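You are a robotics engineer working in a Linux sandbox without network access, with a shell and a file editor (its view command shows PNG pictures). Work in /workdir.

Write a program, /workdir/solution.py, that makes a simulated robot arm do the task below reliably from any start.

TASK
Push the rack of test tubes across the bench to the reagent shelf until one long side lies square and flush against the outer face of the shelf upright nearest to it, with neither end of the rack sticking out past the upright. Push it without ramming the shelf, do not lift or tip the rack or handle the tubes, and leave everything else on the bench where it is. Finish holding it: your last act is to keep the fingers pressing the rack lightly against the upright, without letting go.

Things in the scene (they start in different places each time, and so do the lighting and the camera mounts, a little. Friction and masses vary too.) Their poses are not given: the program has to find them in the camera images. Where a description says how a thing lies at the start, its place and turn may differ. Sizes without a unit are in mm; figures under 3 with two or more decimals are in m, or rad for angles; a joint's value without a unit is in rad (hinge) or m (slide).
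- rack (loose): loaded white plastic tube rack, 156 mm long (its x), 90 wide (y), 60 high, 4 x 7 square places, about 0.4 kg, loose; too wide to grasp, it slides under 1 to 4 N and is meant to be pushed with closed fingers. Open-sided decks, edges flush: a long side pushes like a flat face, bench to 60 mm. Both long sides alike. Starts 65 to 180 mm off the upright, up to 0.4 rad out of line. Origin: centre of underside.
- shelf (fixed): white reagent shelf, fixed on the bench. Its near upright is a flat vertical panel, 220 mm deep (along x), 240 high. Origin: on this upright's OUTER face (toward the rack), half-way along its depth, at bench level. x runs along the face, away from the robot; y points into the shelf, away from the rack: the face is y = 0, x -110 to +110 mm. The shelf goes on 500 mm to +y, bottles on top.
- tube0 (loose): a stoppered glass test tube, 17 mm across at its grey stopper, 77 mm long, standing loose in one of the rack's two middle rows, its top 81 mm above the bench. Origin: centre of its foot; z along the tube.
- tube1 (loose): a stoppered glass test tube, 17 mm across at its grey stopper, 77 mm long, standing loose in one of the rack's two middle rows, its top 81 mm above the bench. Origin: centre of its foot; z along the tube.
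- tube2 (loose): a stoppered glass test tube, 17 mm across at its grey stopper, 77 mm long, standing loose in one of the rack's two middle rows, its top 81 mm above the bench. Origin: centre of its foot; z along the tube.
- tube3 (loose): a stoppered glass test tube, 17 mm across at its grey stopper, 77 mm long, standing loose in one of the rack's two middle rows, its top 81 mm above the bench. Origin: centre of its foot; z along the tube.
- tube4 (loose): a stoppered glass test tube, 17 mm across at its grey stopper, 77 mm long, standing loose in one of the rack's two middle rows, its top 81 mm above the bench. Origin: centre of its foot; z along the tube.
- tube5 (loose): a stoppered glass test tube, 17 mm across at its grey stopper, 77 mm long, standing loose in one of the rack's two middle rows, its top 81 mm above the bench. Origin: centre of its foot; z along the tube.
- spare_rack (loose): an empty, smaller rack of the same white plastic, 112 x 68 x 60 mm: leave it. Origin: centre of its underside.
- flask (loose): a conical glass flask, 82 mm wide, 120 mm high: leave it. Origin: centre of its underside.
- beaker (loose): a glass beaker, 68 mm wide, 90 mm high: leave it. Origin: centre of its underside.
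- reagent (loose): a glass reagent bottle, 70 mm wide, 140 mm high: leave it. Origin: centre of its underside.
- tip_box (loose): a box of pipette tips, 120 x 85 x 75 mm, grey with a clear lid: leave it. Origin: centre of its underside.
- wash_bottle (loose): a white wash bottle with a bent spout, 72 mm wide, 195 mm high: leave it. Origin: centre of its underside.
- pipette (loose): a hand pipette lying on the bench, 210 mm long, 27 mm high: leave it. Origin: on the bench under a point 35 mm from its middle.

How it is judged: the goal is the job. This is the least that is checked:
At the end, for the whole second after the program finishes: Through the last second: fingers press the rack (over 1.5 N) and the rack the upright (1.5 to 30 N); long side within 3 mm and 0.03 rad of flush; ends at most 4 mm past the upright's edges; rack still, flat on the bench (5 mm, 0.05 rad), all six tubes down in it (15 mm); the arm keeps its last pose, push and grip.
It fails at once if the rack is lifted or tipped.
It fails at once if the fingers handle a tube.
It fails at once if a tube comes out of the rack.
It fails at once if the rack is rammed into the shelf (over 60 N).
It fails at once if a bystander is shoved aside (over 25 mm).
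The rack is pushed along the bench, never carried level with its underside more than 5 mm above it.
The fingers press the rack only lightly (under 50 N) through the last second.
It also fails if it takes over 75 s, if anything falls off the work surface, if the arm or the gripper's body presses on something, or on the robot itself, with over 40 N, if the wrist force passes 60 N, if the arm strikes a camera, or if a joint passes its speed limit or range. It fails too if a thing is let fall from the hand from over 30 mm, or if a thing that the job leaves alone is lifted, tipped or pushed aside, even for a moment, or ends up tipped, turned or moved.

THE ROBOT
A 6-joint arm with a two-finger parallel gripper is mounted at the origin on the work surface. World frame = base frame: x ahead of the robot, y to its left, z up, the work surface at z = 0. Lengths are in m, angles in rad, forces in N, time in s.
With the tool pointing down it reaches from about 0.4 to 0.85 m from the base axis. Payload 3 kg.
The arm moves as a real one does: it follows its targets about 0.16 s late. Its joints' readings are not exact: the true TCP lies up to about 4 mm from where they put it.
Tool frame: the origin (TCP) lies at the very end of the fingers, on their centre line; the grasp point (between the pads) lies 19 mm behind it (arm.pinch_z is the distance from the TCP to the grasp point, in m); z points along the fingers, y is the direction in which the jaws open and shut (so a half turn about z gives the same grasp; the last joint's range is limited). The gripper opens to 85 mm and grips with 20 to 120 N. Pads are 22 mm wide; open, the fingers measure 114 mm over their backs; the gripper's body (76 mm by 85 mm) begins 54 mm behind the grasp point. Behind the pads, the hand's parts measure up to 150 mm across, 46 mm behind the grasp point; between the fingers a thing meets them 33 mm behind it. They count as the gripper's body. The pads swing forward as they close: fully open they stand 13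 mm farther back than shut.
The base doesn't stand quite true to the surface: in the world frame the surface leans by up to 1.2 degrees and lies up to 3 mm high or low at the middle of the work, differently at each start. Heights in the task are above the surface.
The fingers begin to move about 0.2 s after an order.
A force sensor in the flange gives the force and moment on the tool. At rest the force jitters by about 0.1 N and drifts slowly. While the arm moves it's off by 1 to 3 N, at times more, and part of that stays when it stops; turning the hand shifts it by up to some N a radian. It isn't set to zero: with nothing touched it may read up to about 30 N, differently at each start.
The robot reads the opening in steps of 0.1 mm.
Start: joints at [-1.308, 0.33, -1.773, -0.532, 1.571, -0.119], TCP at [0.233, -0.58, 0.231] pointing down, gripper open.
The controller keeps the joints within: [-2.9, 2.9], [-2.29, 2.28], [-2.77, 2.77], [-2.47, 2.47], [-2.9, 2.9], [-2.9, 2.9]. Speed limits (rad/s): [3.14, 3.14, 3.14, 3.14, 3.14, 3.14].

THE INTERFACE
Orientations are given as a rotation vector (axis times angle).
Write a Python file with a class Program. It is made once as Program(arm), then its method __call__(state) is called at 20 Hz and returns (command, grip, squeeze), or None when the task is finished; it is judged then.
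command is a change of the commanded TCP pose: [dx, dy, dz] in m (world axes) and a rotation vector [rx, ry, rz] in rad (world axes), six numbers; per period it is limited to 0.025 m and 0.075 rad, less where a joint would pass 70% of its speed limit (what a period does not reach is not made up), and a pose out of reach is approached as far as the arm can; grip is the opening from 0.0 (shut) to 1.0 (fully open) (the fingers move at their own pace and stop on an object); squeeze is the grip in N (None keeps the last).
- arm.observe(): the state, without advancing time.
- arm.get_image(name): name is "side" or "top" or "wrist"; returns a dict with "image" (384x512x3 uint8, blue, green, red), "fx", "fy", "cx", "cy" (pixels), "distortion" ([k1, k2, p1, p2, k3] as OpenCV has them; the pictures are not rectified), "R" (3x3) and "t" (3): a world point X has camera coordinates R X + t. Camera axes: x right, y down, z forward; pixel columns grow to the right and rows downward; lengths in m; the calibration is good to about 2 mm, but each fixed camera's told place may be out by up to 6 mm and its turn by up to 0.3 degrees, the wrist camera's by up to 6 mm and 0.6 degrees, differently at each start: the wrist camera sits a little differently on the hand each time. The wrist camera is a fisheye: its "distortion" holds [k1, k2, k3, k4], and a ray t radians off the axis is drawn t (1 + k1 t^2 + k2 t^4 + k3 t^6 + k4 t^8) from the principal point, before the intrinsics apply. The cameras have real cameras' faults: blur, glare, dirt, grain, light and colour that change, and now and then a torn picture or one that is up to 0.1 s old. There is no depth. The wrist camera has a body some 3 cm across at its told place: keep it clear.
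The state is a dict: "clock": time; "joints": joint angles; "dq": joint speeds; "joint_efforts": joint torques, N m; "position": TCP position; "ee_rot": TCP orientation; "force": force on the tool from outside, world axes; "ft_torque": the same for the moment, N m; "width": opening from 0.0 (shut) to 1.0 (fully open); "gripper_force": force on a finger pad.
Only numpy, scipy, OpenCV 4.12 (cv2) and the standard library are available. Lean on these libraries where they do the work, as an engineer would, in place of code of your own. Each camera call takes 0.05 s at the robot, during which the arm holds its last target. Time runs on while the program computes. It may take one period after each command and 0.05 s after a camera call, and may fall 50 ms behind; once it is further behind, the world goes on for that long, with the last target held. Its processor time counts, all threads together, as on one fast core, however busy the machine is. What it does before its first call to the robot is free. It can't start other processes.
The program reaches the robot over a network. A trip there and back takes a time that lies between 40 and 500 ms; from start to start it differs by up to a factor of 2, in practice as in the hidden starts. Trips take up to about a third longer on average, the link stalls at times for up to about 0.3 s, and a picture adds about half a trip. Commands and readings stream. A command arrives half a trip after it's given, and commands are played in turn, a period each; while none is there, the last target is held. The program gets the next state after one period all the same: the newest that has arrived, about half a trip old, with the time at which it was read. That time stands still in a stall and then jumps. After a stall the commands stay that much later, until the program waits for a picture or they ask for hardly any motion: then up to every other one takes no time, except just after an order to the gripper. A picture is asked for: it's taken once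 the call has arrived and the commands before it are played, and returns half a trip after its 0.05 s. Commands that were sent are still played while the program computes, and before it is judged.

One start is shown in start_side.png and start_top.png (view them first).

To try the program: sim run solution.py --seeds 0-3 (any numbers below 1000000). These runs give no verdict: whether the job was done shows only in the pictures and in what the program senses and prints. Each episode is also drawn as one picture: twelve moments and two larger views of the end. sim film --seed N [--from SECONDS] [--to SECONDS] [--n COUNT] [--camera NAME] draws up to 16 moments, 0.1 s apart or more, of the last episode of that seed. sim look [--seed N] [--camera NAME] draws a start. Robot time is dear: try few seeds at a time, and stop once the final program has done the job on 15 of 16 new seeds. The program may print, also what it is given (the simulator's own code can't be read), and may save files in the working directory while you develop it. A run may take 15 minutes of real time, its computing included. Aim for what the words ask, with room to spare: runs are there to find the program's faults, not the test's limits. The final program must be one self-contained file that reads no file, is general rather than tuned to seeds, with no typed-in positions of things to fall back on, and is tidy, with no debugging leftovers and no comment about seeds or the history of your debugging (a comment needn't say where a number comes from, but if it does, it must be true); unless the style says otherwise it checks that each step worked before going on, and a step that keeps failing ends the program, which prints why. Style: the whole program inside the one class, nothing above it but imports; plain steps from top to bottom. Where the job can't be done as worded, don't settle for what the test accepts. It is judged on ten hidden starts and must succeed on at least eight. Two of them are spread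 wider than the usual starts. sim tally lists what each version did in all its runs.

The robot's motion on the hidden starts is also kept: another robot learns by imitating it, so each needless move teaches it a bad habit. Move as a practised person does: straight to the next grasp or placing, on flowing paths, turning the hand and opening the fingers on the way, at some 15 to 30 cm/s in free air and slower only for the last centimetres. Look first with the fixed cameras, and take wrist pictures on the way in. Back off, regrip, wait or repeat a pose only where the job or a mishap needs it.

View /workdir/start_side.png

View /workdir/start_top.png

```bash
cd /workdir; ls -la; sim --help; sim run --help; sim look --help; sim film --help; nproc; python3 -c "import cv2,scipy,numpy;print(cv2.__version__,scipy.__version__,numpy.__version__)"; pip list 2>/dev/null
```

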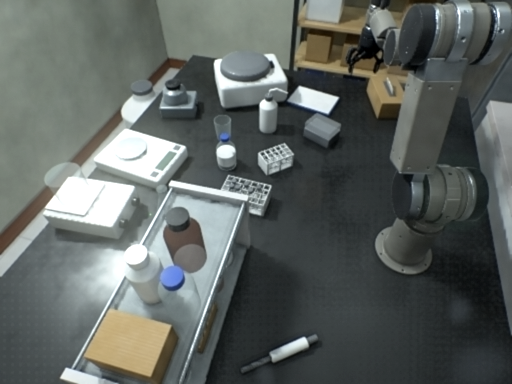

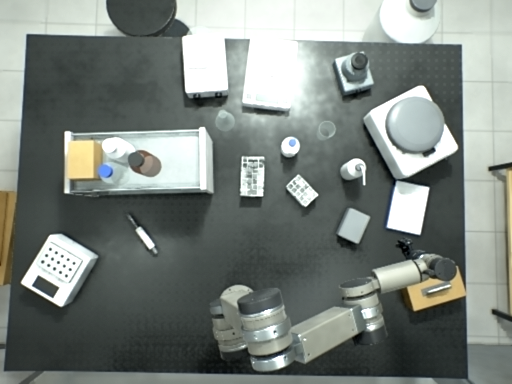

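```text
total 496
drwxr-xr-x  3 agent agent   4096 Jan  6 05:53 .
drwxr-xr-x 23 root  root    4096 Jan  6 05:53 ..
drwxr-xr-x  2 agent agent   4096 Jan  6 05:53 pics
-rw-r--r--  1 agent agent 252272 Jan  1  1970 start_side.png
-rw-r--r--  1 agent agent 238472 Jan  1  1970 start_top.png
usage: sim [-h] {run,look,film,tally} ...

positional arguments:
  {run,look,film,tally}

options:
  -h, --help            show this help message and exit
usage: sim run [-h] [--seeds SEEDS] [--film] program

positional arguments:
  program

options:
  -h, --help     show this help message and exit
  --seeds SEEDS
  --film
usage: sim look [-h] [--seed SEED] [--camera CAMERA]

options:
  -h, --help       show this help message and exit
  --seed SEED
  --camera CAMERA
usage: sim film [-h] [--seed SEED] [--from START] [--to STOP] [--n N]
                [--camera CAMERA]

options:
  -h, --help       show this help message and exit
  --seed SEED
  --from START
  --to STOP
  --n N
  --camera CAMERA
4
4.12.0 1.16.1 2.3.5
```

```bash
cd /workdir; for s in 0 1 2 3; do sim look --seed $s; done; sim look --seed 0 --camera wrist; ls -la . pics; sim tally
```

```text
picture: /workdir/pics/look_1.png
picture: /workdir/pics/look_2.png
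picture: /workdir/pics/look_3.png
picture: /workdir/pics/look_4.png
picture: /workdir/pics/look_5.png
.:
total 496
drwxr-xr-x  3 agent agent   4096 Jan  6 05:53 .
drwxr-xr-x 23 root  root    4096 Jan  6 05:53 ..
drwxr-xr-x  2 agent agent   4096 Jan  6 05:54 pics
-rw-r--r--  1 agent agent 252272 Jan  1  1970 start_side.png
-rw-r--r--  1 agent agent 238472 Jan  1  1970 start_top.png

pics:
total 1284
drwxr-xr-x 2 agent agent   4096 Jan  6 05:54 .
drwxr-xr-x 3 agent agent   4096 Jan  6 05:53 ..
-rw-r--r-- 1 agent agent 245911 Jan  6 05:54 look_1.png
-rw-r--r-- 1 agent agent 235583 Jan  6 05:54 look_2.png
-rw-r--r-- 1 agent agent 243566 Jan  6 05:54 look_3.png
-rw-r--r-- 1 agent agent 256286 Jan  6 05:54 look_4.png
-rw-r--r-- 1 agent agent 314399 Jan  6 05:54 look_5.png
no runs yet
```

View /workdir/pics/look_1.png

View /workdir/pics/look_5.png

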